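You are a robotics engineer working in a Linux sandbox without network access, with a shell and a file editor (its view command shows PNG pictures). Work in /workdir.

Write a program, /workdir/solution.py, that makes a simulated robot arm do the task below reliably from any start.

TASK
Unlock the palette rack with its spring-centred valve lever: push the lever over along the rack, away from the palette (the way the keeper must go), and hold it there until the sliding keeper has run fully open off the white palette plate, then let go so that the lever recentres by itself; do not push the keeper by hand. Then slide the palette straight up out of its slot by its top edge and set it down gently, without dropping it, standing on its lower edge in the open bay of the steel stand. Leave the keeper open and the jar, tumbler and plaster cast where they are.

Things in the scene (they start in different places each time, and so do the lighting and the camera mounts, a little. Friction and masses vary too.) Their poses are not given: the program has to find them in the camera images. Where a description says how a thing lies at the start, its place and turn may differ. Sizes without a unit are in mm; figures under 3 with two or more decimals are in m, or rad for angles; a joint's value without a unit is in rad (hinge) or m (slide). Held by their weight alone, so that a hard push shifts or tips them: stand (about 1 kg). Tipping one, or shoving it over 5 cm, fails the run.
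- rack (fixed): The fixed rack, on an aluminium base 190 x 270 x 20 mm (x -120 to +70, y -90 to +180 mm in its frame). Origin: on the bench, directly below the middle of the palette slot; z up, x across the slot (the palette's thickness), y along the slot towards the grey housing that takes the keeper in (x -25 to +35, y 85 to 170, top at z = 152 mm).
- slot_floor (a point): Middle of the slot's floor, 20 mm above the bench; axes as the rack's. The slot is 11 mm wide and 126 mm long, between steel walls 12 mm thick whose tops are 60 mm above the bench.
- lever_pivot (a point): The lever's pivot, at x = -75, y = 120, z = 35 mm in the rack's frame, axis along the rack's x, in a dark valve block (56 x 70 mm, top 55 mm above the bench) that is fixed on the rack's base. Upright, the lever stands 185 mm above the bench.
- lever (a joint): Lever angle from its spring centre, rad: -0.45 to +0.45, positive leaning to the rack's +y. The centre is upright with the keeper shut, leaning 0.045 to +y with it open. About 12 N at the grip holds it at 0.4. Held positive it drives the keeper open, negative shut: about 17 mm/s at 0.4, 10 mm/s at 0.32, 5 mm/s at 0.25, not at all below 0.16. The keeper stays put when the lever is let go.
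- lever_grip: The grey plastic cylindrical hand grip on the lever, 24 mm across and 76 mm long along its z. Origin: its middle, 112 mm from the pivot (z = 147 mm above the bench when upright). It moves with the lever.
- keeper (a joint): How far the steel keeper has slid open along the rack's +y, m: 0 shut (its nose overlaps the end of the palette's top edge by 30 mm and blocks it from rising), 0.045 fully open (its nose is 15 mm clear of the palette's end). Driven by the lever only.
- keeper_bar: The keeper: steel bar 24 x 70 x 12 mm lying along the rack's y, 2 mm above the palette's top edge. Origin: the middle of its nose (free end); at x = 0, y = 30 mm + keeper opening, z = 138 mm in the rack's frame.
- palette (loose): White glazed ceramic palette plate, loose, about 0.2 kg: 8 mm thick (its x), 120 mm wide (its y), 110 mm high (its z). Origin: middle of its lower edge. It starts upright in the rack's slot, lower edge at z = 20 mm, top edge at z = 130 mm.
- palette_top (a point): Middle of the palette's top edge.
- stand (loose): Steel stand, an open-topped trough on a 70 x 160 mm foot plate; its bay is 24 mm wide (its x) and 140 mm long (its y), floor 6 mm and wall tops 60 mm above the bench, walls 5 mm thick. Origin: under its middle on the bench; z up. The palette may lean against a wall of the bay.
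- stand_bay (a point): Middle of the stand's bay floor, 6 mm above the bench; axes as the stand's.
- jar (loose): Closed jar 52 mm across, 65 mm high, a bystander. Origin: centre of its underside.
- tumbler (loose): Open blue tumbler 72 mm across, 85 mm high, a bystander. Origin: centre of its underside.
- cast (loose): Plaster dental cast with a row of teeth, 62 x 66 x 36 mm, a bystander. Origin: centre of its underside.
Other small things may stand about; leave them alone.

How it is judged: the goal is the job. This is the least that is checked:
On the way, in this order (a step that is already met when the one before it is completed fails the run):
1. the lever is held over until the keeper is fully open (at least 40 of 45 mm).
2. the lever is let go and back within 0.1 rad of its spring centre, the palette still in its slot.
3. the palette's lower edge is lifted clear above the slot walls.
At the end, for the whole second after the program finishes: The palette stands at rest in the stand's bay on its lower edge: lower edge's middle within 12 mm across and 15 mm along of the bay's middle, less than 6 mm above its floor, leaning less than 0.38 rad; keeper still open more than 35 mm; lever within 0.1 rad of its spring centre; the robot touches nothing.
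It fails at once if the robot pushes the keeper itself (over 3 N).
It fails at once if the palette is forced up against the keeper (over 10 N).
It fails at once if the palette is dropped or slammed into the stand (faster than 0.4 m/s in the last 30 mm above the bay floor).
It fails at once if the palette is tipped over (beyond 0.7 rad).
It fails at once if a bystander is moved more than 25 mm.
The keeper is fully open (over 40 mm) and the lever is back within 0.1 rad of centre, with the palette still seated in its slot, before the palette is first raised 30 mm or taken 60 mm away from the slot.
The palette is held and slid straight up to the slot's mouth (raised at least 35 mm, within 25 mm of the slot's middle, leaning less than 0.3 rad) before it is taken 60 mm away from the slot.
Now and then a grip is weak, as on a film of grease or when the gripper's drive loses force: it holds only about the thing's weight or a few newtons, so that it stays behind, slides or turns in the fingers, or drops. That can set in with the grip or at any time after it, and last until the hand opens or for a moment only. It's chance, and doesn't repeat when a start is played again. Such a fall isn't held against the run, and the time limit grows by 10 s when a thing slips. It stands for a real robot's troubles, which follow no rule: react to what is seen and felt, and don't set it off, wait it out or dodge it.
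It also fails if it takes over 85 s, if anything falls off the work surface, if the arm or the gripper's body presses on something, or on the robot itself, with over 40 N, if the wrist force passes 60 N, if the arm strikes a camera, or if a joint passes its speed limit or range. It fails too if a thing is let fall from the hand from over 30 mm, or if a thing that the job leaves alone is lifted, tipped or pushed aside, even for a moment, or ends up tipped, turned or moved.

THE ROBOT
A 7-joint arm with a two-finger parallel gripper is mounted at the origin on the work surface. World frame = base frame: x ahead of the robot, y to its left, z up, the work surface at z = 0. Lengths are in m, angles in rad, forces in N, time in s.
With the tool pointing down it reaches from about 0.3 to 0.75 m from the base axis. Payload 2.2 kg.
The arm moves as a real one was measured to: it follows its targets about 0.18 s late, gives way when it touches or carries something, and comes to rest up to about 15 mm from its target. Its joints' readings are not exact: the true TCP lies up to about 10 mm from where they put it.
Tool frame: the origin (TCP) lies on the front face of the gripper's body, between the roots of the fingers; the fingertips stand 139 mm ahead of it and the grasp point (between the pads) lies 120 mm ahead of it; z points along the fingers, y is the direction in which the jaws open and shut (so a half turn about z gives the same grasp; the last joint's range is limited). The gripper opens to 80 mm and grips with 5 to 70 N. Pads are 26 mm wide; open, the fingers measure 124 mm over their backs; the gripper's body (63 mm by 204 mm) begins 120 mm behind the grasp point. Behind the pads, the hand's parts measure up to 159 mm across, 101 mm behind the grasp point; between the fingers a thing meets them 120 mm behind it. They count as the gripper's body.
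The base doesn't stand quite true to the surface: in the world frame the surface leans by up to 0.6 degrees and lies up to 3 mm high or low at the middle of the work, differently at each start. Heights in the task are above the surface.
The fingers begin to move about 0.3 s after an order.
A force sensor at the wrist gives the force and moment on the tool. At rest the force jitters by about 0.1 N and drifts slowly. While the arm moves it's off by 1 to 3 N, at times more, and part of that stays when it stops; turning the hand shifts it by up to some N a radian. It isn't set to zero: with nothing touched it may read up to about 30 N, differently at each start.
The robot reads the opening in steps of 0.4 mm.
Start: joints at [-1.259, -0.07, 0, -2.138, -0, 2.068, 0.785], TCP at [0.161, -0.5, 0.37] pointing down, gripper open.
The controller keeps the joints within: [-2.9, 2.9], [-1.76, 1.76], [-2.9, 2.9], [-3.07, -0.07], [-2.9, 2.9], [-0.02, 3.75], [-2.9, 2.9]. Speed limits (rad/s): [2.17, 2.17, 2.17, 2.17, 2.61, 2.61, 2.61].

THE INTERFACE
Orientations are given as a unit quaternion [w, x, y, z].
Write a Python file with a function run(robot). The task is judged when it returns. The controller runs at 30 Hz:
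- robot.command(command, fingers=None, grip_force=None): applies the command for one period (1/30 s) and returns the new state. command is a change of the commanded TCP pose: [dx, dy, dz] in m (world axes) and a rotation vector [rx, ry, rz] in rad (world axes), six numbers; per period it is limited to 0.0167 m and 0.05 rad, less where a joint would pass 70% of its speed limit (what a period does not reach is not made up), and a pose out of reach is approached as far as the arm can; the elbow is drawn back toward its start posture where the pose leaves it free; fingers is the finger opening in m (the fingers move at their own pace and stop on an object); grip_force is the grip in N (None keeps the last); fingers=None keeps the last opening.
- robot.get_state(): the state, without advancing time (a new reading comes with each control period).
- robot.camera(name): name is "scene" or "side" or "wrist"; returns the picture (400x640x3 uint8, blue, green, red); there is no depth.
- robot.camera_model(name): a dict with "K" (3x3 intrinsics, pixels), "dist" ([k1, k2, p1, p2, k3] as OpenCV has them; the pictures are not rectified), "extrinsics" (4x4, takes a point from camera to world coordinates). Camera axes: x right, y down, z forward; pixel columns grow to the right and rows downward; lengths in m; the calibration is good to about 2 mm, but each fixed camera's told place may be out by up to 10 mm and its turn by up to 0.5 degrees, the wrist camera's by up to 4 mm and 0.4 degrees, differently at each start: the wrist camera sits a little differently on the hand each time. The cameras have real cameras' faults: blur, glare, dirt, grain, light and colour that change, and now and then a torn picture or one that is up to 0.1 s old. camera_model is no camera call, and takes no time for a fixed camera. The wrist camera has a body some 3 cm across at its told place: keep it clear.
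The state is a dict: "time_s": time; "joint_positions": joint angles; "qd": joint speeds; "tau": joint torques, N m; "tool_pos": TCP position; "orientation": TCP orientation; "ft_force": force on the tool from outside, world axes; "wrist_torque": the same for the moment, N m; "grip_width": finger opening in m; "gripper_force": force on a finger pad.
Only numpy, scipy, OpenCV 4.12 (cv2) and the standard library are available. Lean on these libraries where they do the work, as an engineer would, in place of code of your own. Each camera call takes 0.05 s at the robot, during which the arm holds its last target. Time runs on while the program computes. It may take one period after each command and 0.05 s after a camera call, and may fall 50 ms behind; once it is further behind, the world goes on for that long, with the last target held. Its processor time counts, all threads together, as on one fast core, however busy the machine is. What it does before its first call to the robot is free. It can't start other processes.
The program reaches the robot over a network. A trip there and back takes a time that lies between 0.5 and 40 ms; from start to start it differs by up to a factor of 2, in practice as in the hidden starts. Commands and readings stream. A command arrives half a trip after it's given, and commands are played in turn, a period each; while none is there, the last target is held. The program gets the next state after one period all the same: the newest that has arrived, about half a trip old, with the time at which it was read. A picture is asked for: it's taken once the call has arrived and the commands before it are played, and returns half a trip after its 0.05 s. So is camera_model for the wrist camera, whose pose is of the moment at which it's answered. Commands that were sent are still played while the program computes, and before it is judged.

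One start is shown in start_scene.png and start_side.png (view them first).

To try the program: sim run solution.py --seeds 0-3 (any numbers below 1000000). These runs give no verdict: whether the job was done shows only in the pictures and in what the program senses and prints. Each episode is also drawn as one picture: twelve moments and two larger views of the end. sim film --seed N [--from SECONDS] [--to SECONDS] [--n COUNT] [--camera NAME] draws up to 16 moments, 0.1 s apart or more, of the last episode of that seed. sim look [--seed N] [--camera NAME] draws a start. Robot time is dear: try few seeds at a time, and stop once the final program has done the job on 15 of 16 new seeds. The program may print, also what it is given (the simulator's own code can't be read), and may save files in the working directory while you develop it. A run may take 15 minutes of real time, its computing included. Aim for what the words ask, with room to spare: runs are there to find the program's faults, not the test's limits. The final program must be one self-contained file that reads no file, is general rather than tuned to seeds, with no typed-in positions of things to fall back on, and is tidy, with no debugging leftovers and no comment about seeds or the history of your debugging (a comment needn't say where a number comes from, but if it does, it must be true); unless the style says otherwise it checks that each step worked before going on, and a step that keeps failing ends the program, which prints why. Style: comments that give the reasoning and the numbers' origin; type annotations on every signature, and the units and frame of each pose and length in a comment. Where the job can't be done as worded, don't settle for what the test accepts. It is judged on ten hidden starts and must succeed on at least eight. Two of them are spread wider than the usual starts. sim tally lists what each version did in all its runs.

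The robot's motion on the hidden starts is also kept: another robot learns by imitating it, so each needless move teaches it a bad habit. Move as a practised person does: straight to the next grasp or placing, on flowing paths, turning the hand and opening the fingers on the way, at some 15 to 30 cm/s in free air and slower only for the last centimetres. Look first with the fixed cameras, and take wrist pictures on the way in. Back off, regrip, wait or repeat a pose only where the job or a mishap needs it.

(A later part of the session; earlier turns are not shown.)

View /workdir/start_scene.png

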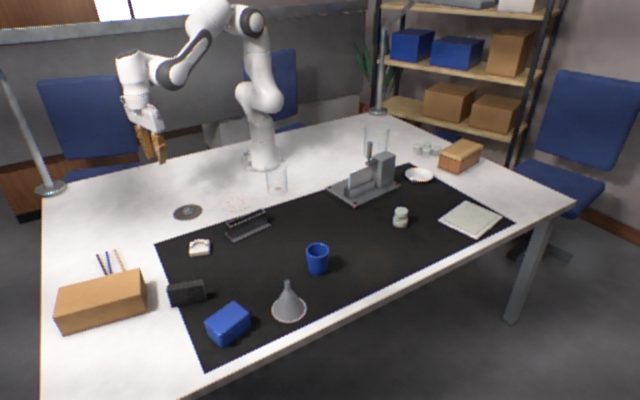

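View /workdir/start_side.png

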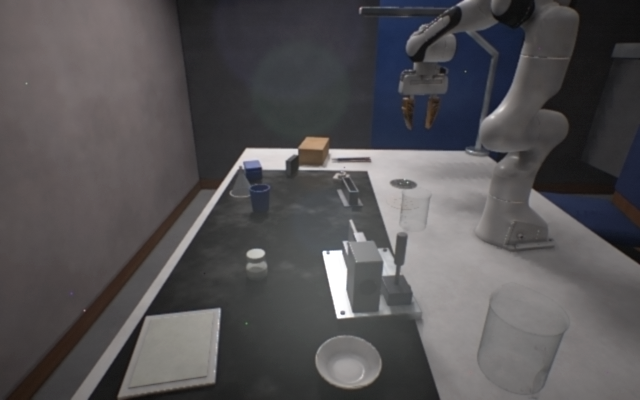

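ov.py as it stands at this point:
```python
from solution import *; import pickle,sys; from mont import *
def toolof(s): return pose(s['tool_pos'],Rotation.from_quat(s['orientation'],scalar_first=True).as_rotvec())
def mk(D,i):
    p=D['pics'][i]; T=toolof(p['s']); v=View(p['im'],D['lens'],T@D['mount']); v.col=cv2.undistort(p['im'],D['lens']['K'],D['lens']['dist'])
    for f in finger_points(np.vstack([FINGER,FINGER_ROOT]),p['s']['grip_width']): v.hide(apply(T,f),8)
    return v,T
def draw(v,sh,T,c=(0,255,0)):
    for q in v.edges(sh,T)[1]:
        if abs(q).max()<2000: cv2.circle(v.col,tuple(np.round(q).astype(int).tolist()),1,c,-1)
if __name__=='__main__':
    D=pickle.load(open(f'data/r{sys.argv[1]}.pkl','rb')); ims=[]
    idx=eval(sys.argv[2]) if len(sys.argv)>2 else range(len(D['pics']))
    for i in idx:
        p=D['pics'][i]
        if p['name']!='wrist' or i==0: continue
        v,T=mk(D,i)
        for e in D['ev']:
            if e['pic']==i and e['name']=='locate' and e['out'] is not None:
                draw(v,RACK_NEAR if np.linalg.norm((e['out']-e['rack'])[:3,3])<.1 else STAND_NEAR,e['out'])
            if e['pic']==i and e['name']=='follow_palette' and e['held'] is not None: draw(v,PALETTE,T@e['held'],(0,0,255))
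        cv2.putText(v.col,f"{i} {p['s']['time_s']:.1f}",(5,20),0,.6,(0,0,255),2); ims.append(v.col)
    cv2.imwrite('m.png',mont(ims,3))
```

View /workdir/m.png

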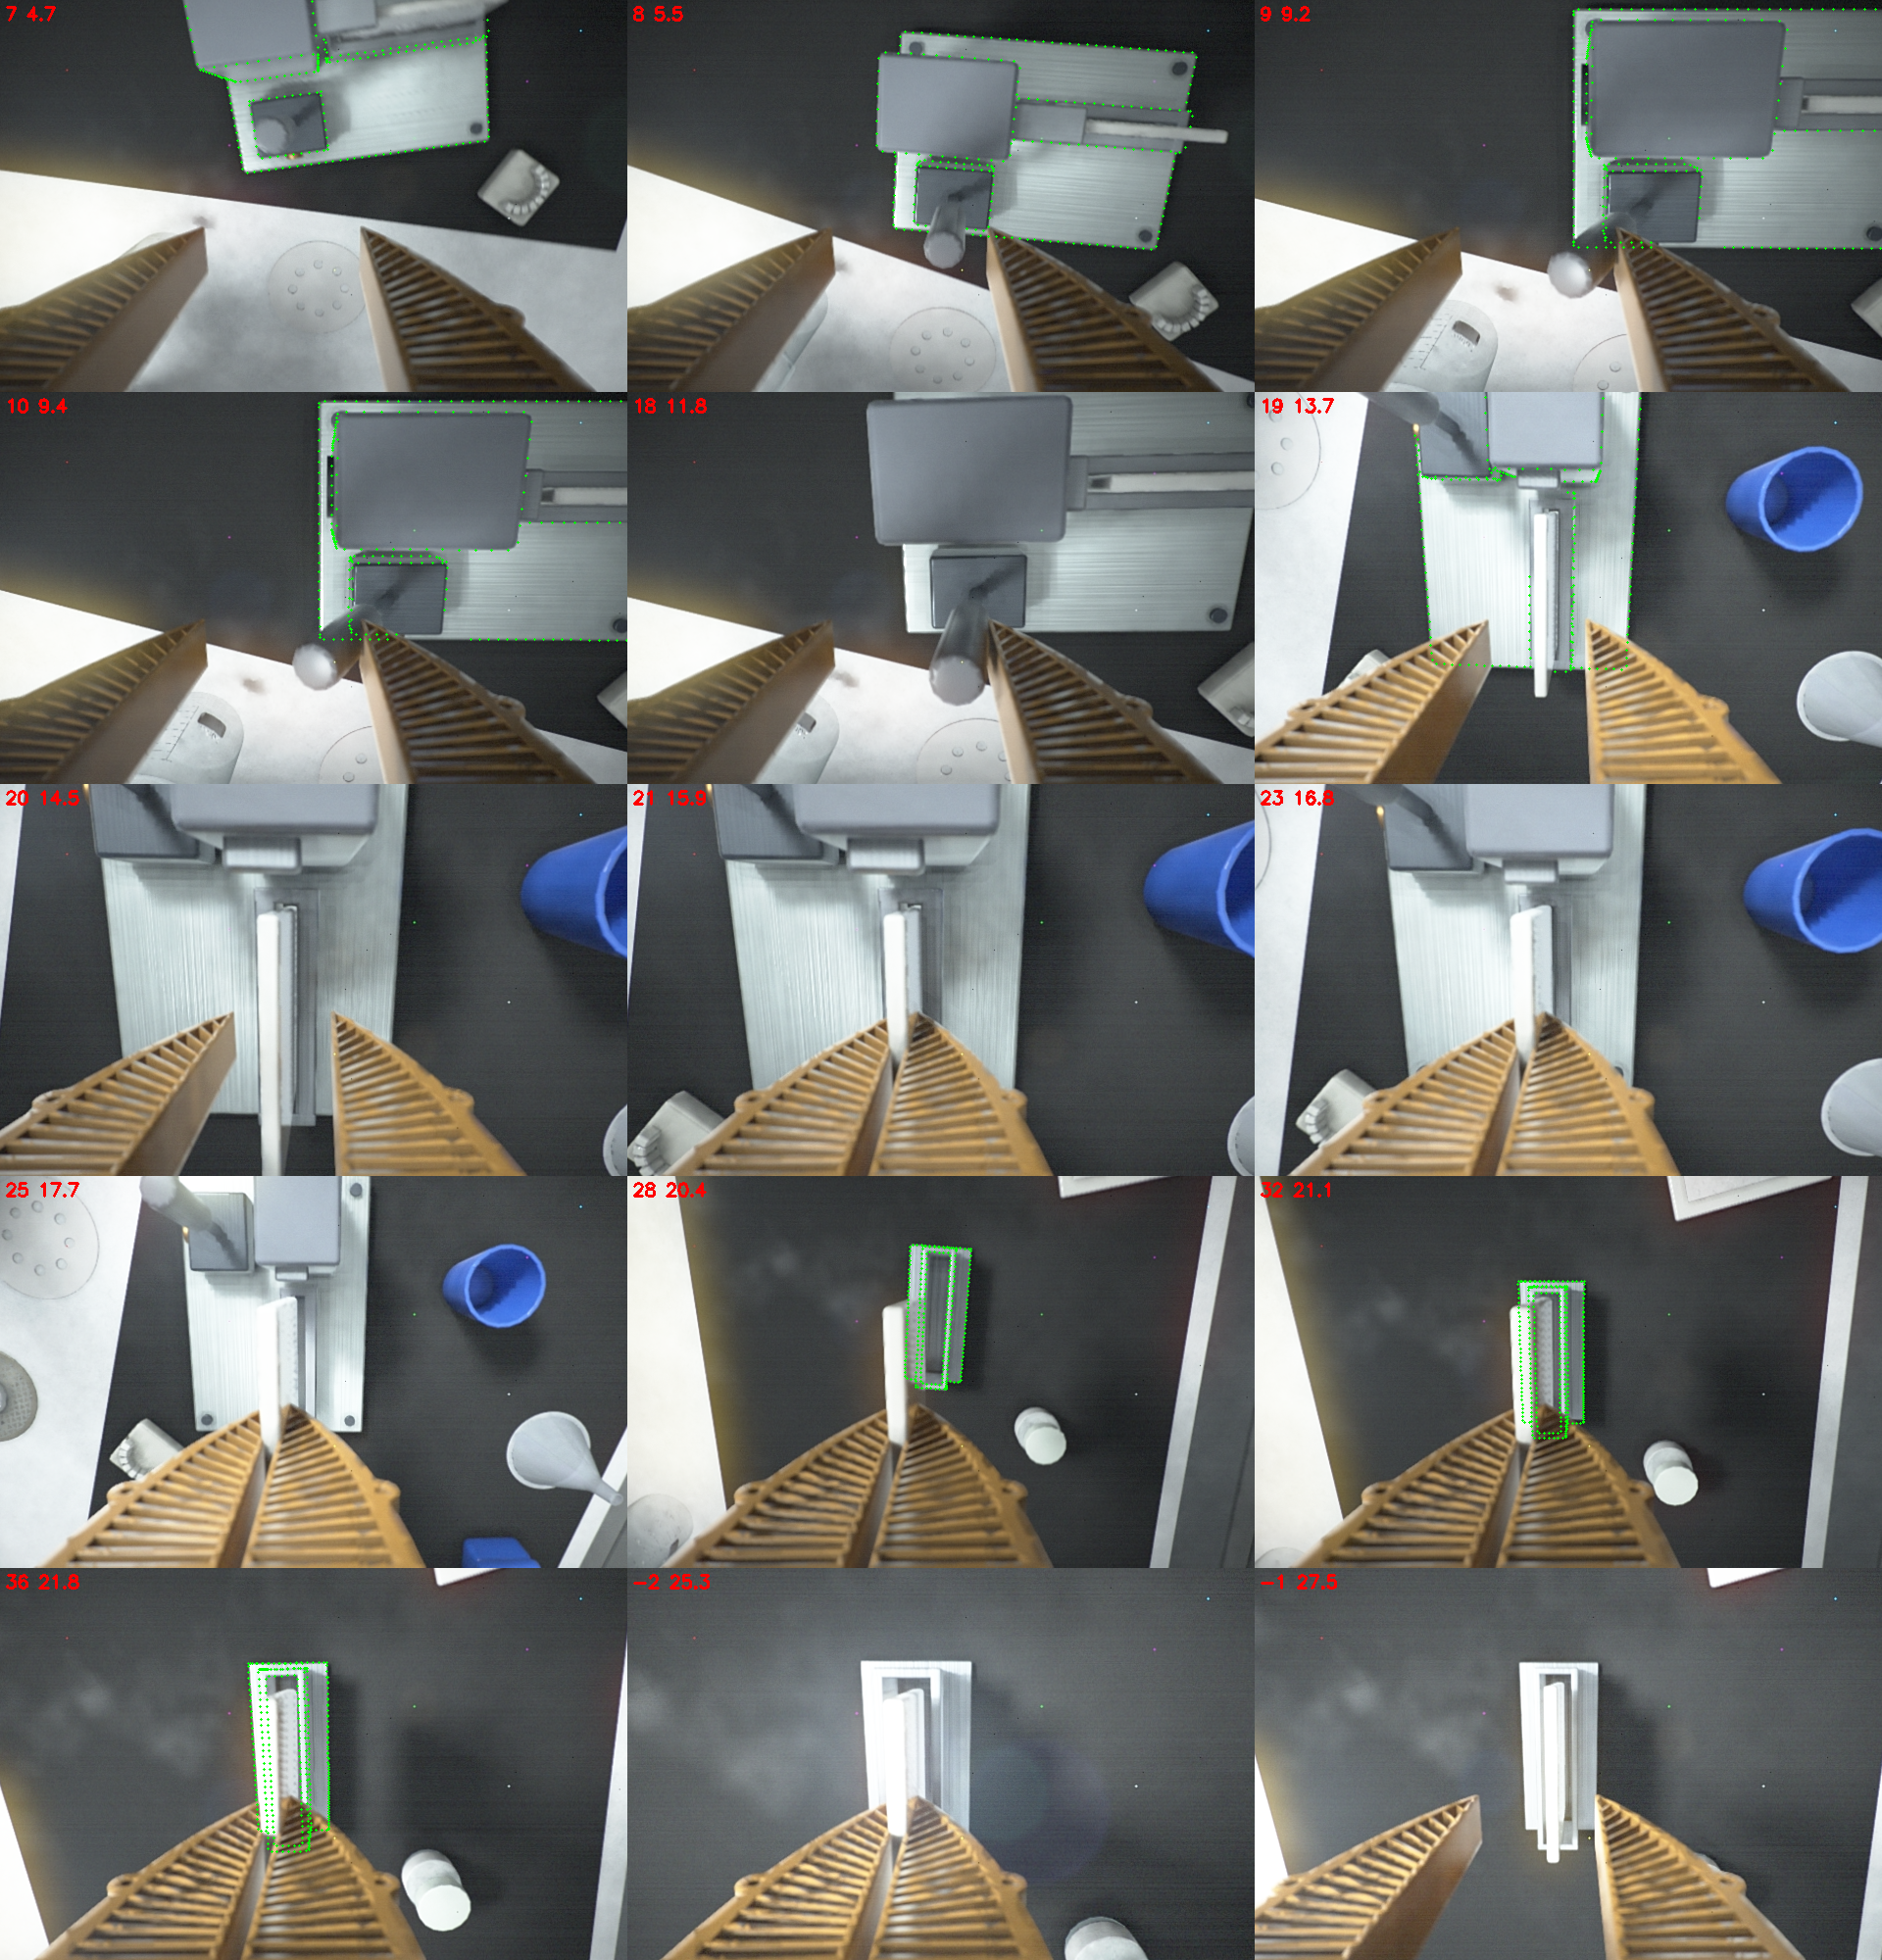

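```bash
cd /workdir; python3 ov.py 0 "[7,8,9,10,11,17,18,19,20,21,24,26,27,29,31,33,36,-3]"; cat > t5.py <<'E'
from ov import *
np.set_printoptions(precision=1,suppress=True,linewidth=250)
ims=[]
for s in(0,1):
    D=pickle.load(open(f'data/r{s}.pkl','rb'))
    for i in ([8,9,10,12,18,19] if s==0 else [8,9,10,12,19,20]):
        v,T=mk(D,i); rack=[e for e in D['ev'] if e['pic']<=i][-1]['rack']
        rack=EdgeMaps(v,2).best_near(RACK_NEAR,rack,grid(*[np.arange(-.015,.016,.003)]*3),[0]); rack=v.fit(RACK_NEAR,rack,(0.01, 0.01, 0.008, 0.008, 0.008, 0.05),(6,4,3,2))
        # rectified patch of the keeper's plane
        ys=np.arange(.02,.1,.00025); xs=np.arange(-.025,.025,.00025)
        uv=v.project(apply(rack,grid(xs,ys,[.144]))).reshape(len(xs),len(ys),2).astype(np.float32)
        p=cv2.remap(v.col,uv,None,cv2.INTER_CUBIC)
        for y in(30,75,85): p[:20,(y-20)*4]=(0,0,255)
        for x in(-12,12): p[(x+25)*4,:10]=(0,0,255)
        ims.append(p); print(s,i,rack[:3,3]*1000)
cv2.imwrite('m2.png',mont(ims,6))
E
python3 t5.py
```

View /workdir/m.png

View /workdir/m2.png

```text
0 8 [569.1  61.1  -0.6]
0 9 [567.5  63.6   8.2]
0 10 [567.4  63.8   8.7]
0 12 [567.5  63.8   8.4]
0 18 [565.3  60.1   1.9]
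0 19 [564.9  60.7   8.2]
1 8 [ 561.2 -289.6   -4.2]
1 9 [ 558.4 -290.9    5.8]
1 10 [ 558.3 -290.7    5.7]
1 12 [ 558.4 -290.8    5.8]
1 19 [ 558.4 -294.5   -1.2]
1 20 [ 557.  -293.2    4.9]
```

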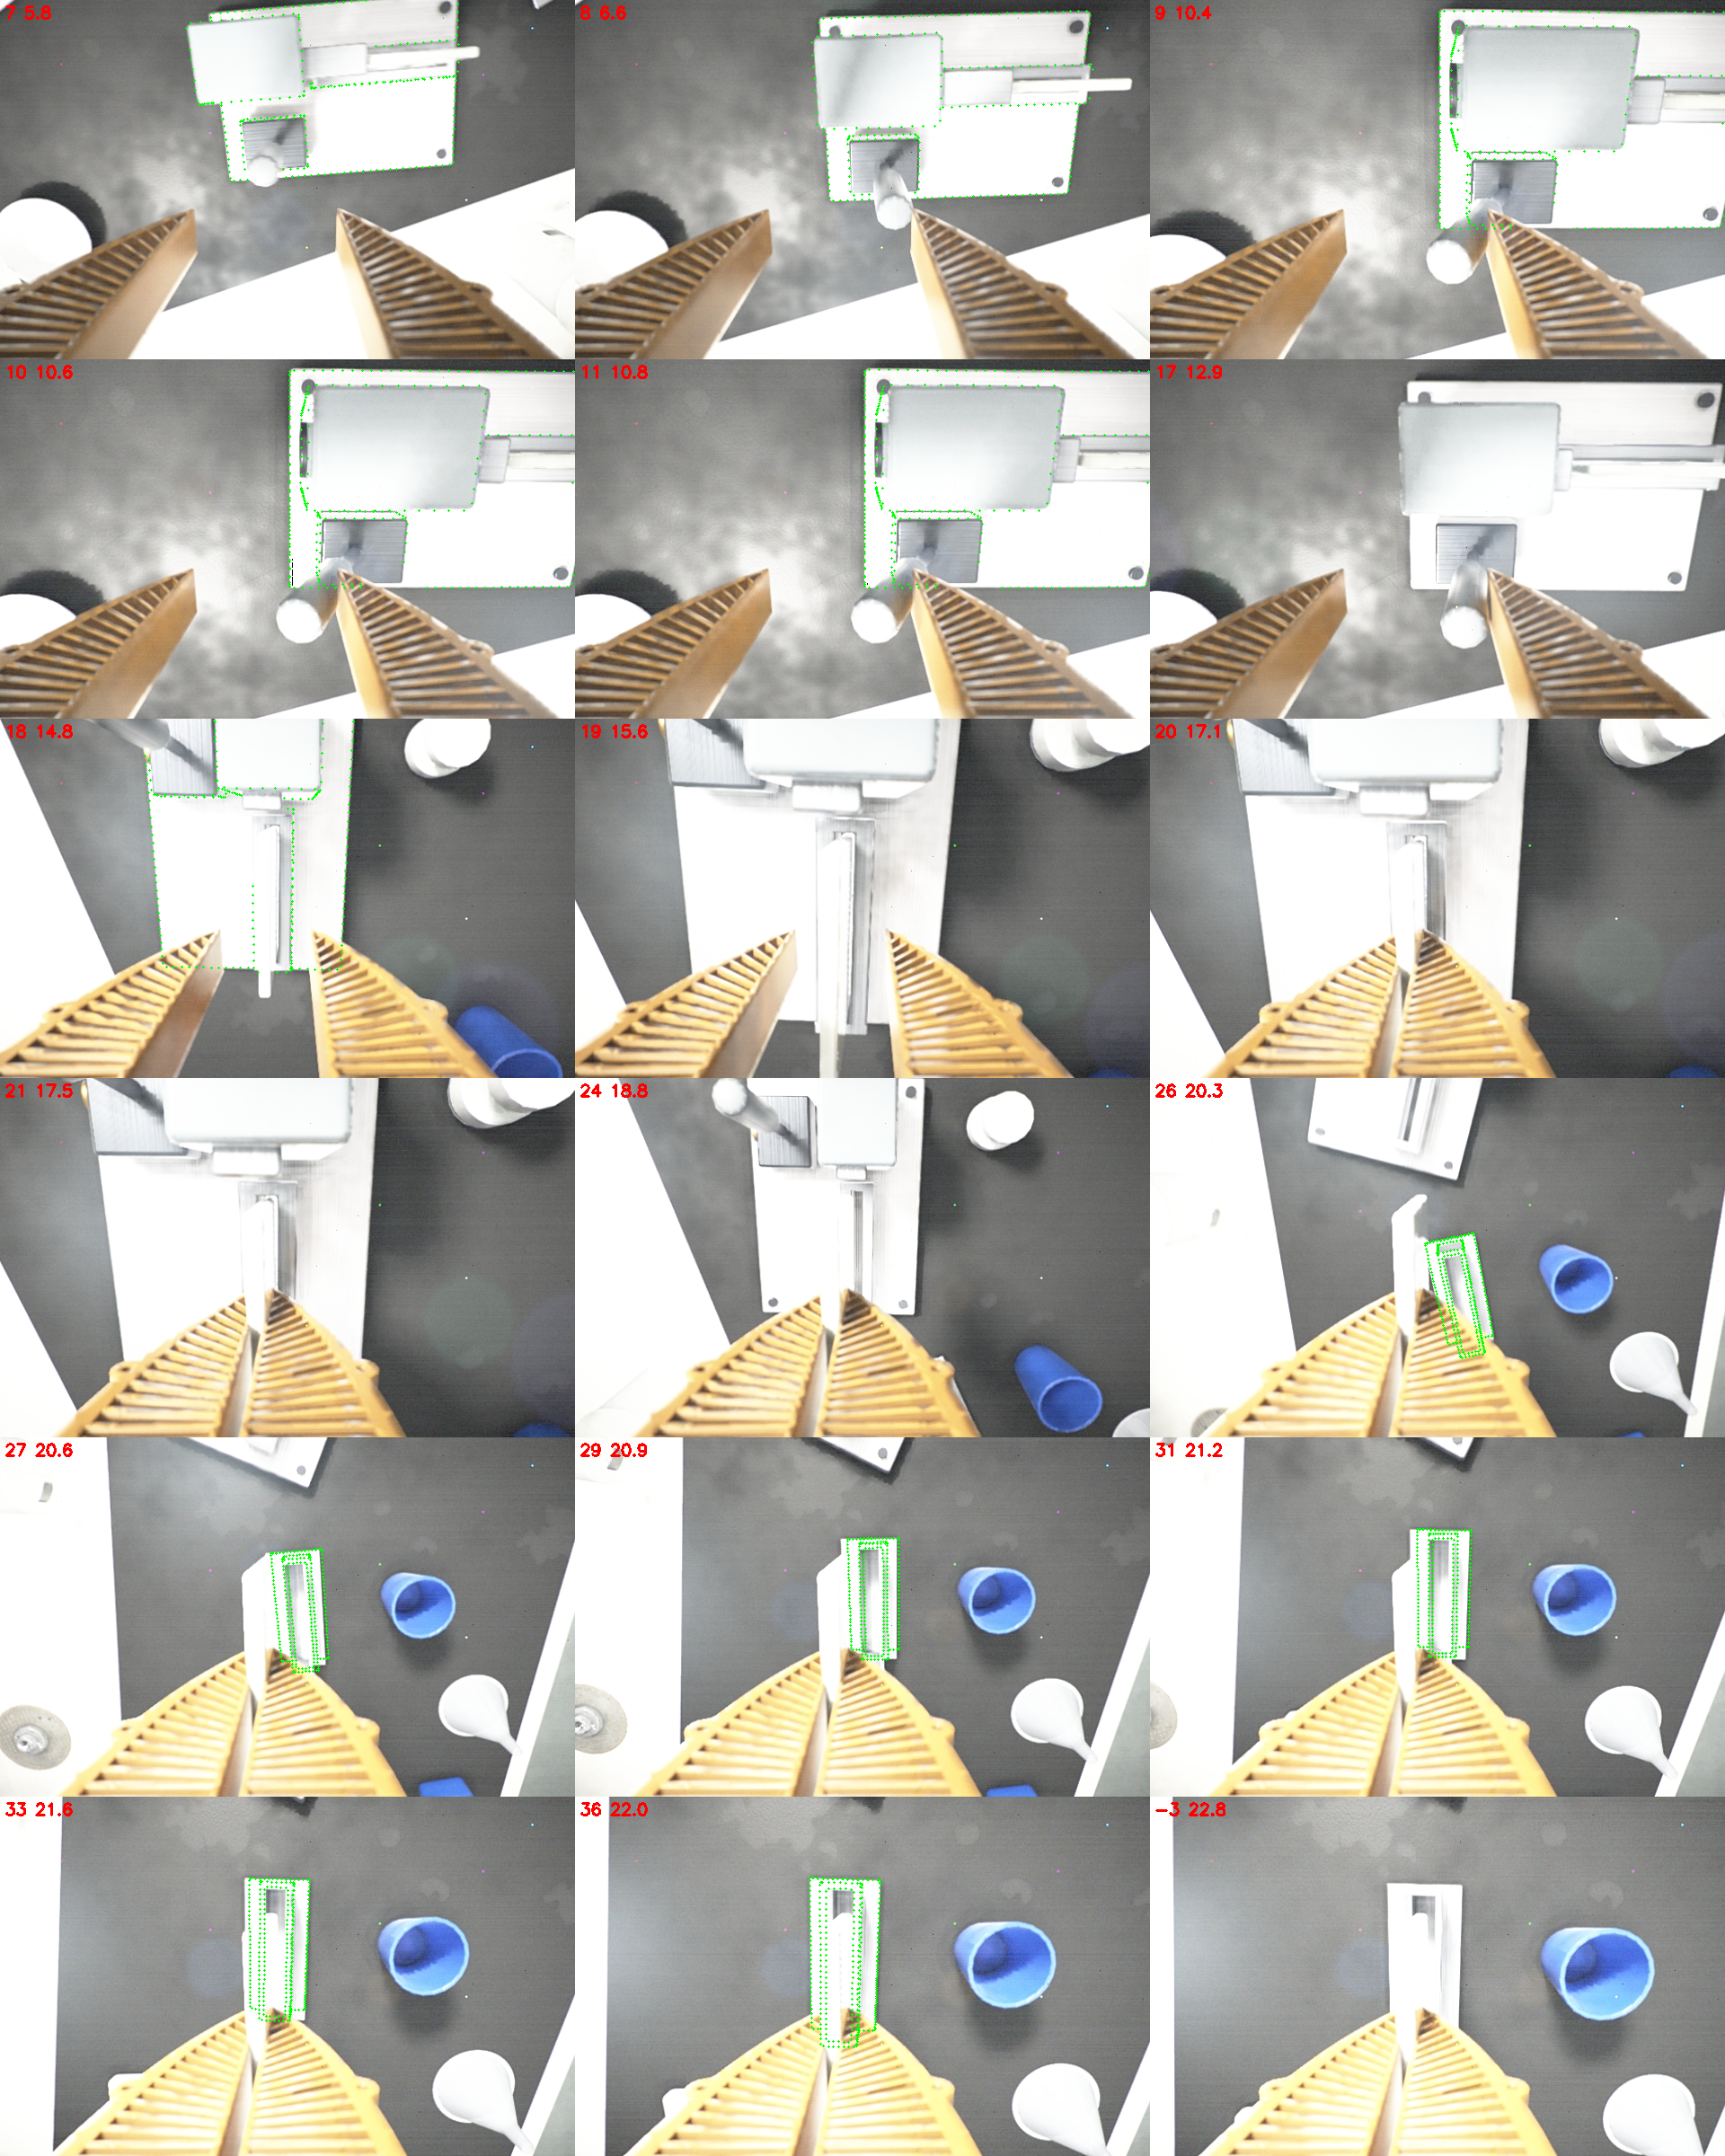

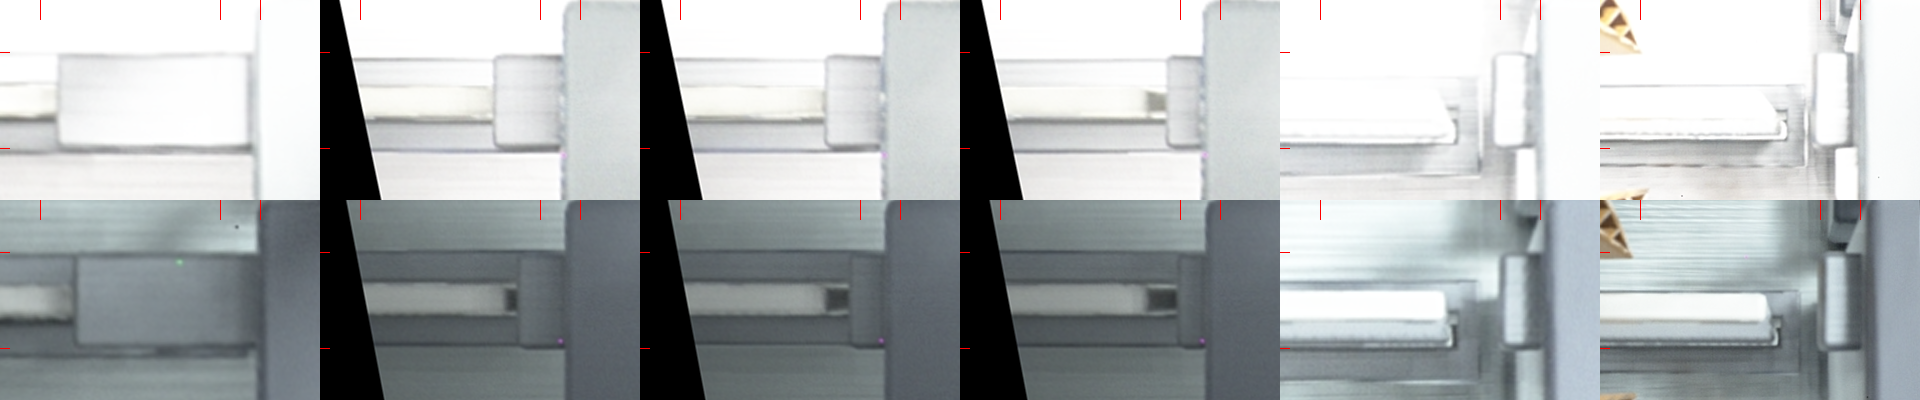

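```bash
cd /workdir; cat > t6.py <<'E'
from ov import *
np.set_printoptions(precision=1,suppress=True,linewidth=250)
for s in(0,1):
    D=pickle.load(open(f'data/r{s}.pkl','rb'))
    for i in ([7,8,9,17,18,19,22,23,24,25] if s==0 else [7,8,9,18,19,20,23,24,25,26]):
        v,T=mk(D,i); rack=[e for e in D['ev'] if e['pic']<=i][-1]['rack']; p=D['pics'][i]
        rack=EdgeMaps(v,2).best_near(RACK_NEAR,rack,grid(*[np.arange(-.021,.022,.003)]*3),[-.03,0,.03]); rack=v.fit(RACK_NEAR,rack,(0.01, 0.01, 0.008, 0.008, 0.008, 0.05),(6,4,3,2))
        dt=p['s']['time_s']-p['s0']['time_s'];T0=toolof(p['s0'])
        vel=((T0@np.linalg.inv(T)@rack)[:3,3]-rack[:3,3])/dt
        print(s,i,round(dt,3),rack[:3,3]*1000,'per s',vel*1000,'@50ms',(rack[:3,3]+.05*vel)*1000,round(v.support(RACK_NEAR,rack),2))
    H=pose((0, 0, FINGER_LENGTH - 0.044 + PALETTE_HEIGHT)) @ pose(rotvec=(np.pi, 0, 0)) @ pose(rotvec=(0, 0, -np.pi / 2))
    for i in range(20+s,len(D['pics'])-1):
        v,T=mk(D,i); c=pose((0,0,.091))
        sh=Shape(outline(PLATE-(0,0,.091)),[PLATE-(0,0,.091)],.003)
        f=v.fit(sh,T@H@c,(.0005,.004,.01,.1,.005,.005),(6,4,3,2)); d=np.linalg.inv(T@H@c)@f
        print('  ',i,d[:3,3]*1000,np.degrees(Rotation.from_matrix(d[:3,:3]).as_rotvec()),round(v.support(sh,f),2),round(v.support(sh,T@H@c),2))
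E
python3 t6.py
```

```text
0 7 0.067 [573.8  73.7   9.7] per s [-147.9 -225.9   -0.3] @50ms [566.4  62.4   9.6] 0.78
0 8 0.058 [569.1  61.1  -0.6] per s [-61.5  32.6 218.7] @50ms [566.1  62.8  10.3] 0.85
0 9 0.067 [567.5  63.6   8.2] per s [-0.1 -1.6  0.3] @50ms [567.5  63.5   8.2] 0.78
0 17 0.067 [569.8  60.8  14.5] per s [ -59.7   43.1 -117.3] @50ms [566.8  62.9   8.7] 0.82
0 18 0.067 [565.3  60.1   1.9] per s [-12.6   4.2 150.9] @50ms [564.6  60.3   9.5] 0.81
0 19 0.067 [564.9  60.7   8.2] per s [ 1.6 -6.  29.2] @50ms [565.   60.4   9.7] 0.79
0 22 0.067 [564.9  60.   18.1] per s [  -1.8   -6.8 -171.2] @50ms [564.8  59.7   9.6] 0.79
0 23 0.067 [564.9  60.1  16.7] per s [  -0.4   -2.1 -133.2] @50ms [564.9  60.   10. ] 0.81
0 24 0.067 [564.6  59.   16.2] per s [  -3.1    5.2 -143.5] @50ms [564.4  59.2   9.1] 0.8
0 25 0.067 [564.5  58.7  11.2] per s [ -3.6   9.7 -35.9] @50ms [564.3  59.1   9.4] 0.8
   20 [-0.2 -1.5  9.2] [-0.8  0.1  0. ] 0.52 0.37
   21 [-0.  -1.7  6.1] [ 0.5 -0.1  0. ] 0.5 0.38
   22 [ 0.  -0.8 -0.9] [-0.3  0.  -0. ] 0.39 0.36
   23 [ 0.  -0.2 -0.6] [-0.4 -0.   0. ] 0.32 0.32
   24 [ 0.1 -0.  -1.6] [-0.4 -0.1 -0. ] 0.33 0.31
   25 [ 0.1 -0.  -1.5] [-0.2 -0.1 -0. ] 0.32 0.31
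   26 [ 0.  -1.8  6. ] [ 1. -0. -0.] 0.65 0.53
   27 [-0.1 -1.6  5.8] [ 0.9 -0.   0. ] 0.39 0.34
   28 [-0.1 -1.6  6. ] [ 0.4 -0.   0. ] 0.37 0.3
   29 [-0.1 -1.6  6. ] [ 0.5 -0.   0. ] 0.35 0.3
   30 [-0.1 -1.6  5.6] [ 0.5 -0.   0. ] 0.37 0.3
   31 [ 0.1 -1.5  5.8] [ 0.8 -0.1  0. ] 0.57 0.51
   32 [ 0.  -1.4  5.8] [ 0.8 -0.1  0. ] 0.47 0.39
   33 [-0.  -1.4  5.5] [ 0.8 -0.   0. ] 0.36 0.31
   34 [-0.  -0.9  1.8] [ 0.4 -0.   0. ] 0.18 0.18
   35 [-0.  -1.   1.6] [ 0.4 -0.   0. ] 0.17 0.17
   36 [-0.  -0.9  1.5] [ 0.3 -0.   0. ] 0.13 0.15
   37 [-0.  -1.   0.8] [0.3 0.  0. ] 0.12 0.12
   38 [ 0.1 -0.7 -1. ] [ 0.2 -0.  -0. ] 0.12 0.12
   39 [ 0.  -0.5 -0.9] [ 0. -0. -0.] 0.14 0.13
   40 [ 0.  -0.4 -0.9] [-0.1 -0.  -0. ] 0.12 0.12
   41 [ 0.  -0.3 -0.6] [-0.1 -0.  -0. ] 0.12 0.12
   42 [ 0.1 -0.8 -1.8] [-0. -0. -0.] 0.29 0.28
1 7 0.067 [ 568.3 -277.2   10.3] per s [-232.6 -295.   -47. ] @50ms [ 556.7 -291.9    7.9] 0.69
1 8 0.067 [ 561.2 -289.6   -4.2] per s [-74.9 -58.8 215.9] @50ms [ 557.5 -292.6    6.6] 0.84
1 9 0.075 [ 558.4 -290.9    5.8] per s [ 0.7 -2.1  1.9] @50ms [ 558.5 -291.     5.9] 0.81
1 18 0.067 [ 558.  -292.6    9.2] per s [ 13.6  23.6 -38.4] @50ms [ 558.7 -291.4    7.3] 0.82
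1 19 0.067 [ 558.4 -294.5   -1.2] per s [-19.1   6.2 128.3] @50ms [ 557.5 -294.2    5.2] 0.84
1 20 0.067 [ 557.  -293.2    4.9] per s [11.1 -3.4 30.6] @50ms [ 557.6 -293.4    6.4] 0.76
1 23 0.067 [ 556.9 -293.1   14.8] per s [  10.1  -11.  -174.3] @50ms [ 557.4 -293.6    6.1] 0.8
1 24 0.067 [ 557.9 -294.    12. ] per s [  -8.1    2.2 -133.2] @50ms [ 557.5 -293.9    5.4] 0.84
1 25 0.067 [ 557.4 -294.9   11.4] per s [  -6.1    0.7 -143.8] @50ms [ 557.1 -294.9    4.3] 0.83
1 26 0.067 [ 556.4 -295.9    4.5] per s [  3.1  12.3 -36.3] @50ms [ 556.5 -295.3    2.7] 0.84
   21 [-0.1  2.3  1.9] [-1.2 -0.   0. ] 0.67 0.56
   22 [-0.1  2.2  1.5] [-1. -0.  0.] 0.72 0.59
   23 [-0.1  2.   3.5] [-0.2 -0.   0. ] 0.71 0.59
   24 [-0.1  2.4  4.5] [-0.4 -0.1  0. ] 0.63 0.55
   25 [-0.1  2.3  4.2] [-0.2 -0.1  0. ] 0.61 0.55
   26 [-0.   2.3  4.1] [-0.1 -0.1  0. ] 0.61 0.54
   27 [-0.1  2.3  2.3] [-0.4 -0.   0. ] 0.81 0.7
   28 [-0.1  2.4  2.8] [-0.5 -0.1  0. ] 0.83 0.74
   29 [-0.1  2.4  3.5] [-1.6 -0.1  0. ] 0.87 0.76
   30 [-0.1  2.3  3.5] [-1.7 -0.1  0. ] 0.89 0.79
   31 [-0.1  2.3  3.7] [-1.9 -0.1  0. ] 0.89 0.79
   32 [-0.1  2.2  3.4] [-1.5 -0.1  0. ] 0.87 0.79
   33 [-0.1  1.9  3.5] [-1.4 -0.1  0. ] 0.86 0.79
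   34 [-0.1  0.3  3.1] [-0.8 -0.   0. ] 0.76 0.76
   35 [-0.1  0.1  3. ] [1.2 0.1 0. ] 0.75 0.75
   36 [-0.   0.5  4.9] [1.1 0.  0. ] 0.74 0.67
   37 [0.  0.5 4.4] [ 1.1 -0.1  0. ] 0.73 0.69
   38 [-0.1  0.6  2.9] [ 0.9 -0.  -0. ] 0.71 0.69
   39 [-0.1  0.6  2.7] [ 0.8 -0.1  0. ] 0.72 0.69
   40 [-0.1  0.8  2.6] [ 0.8 -0.1  0. ] 0.71 0.68
   41 [-0.1  1.6  3.6] [0.4 0.  0. ] 0.55 0.49
```

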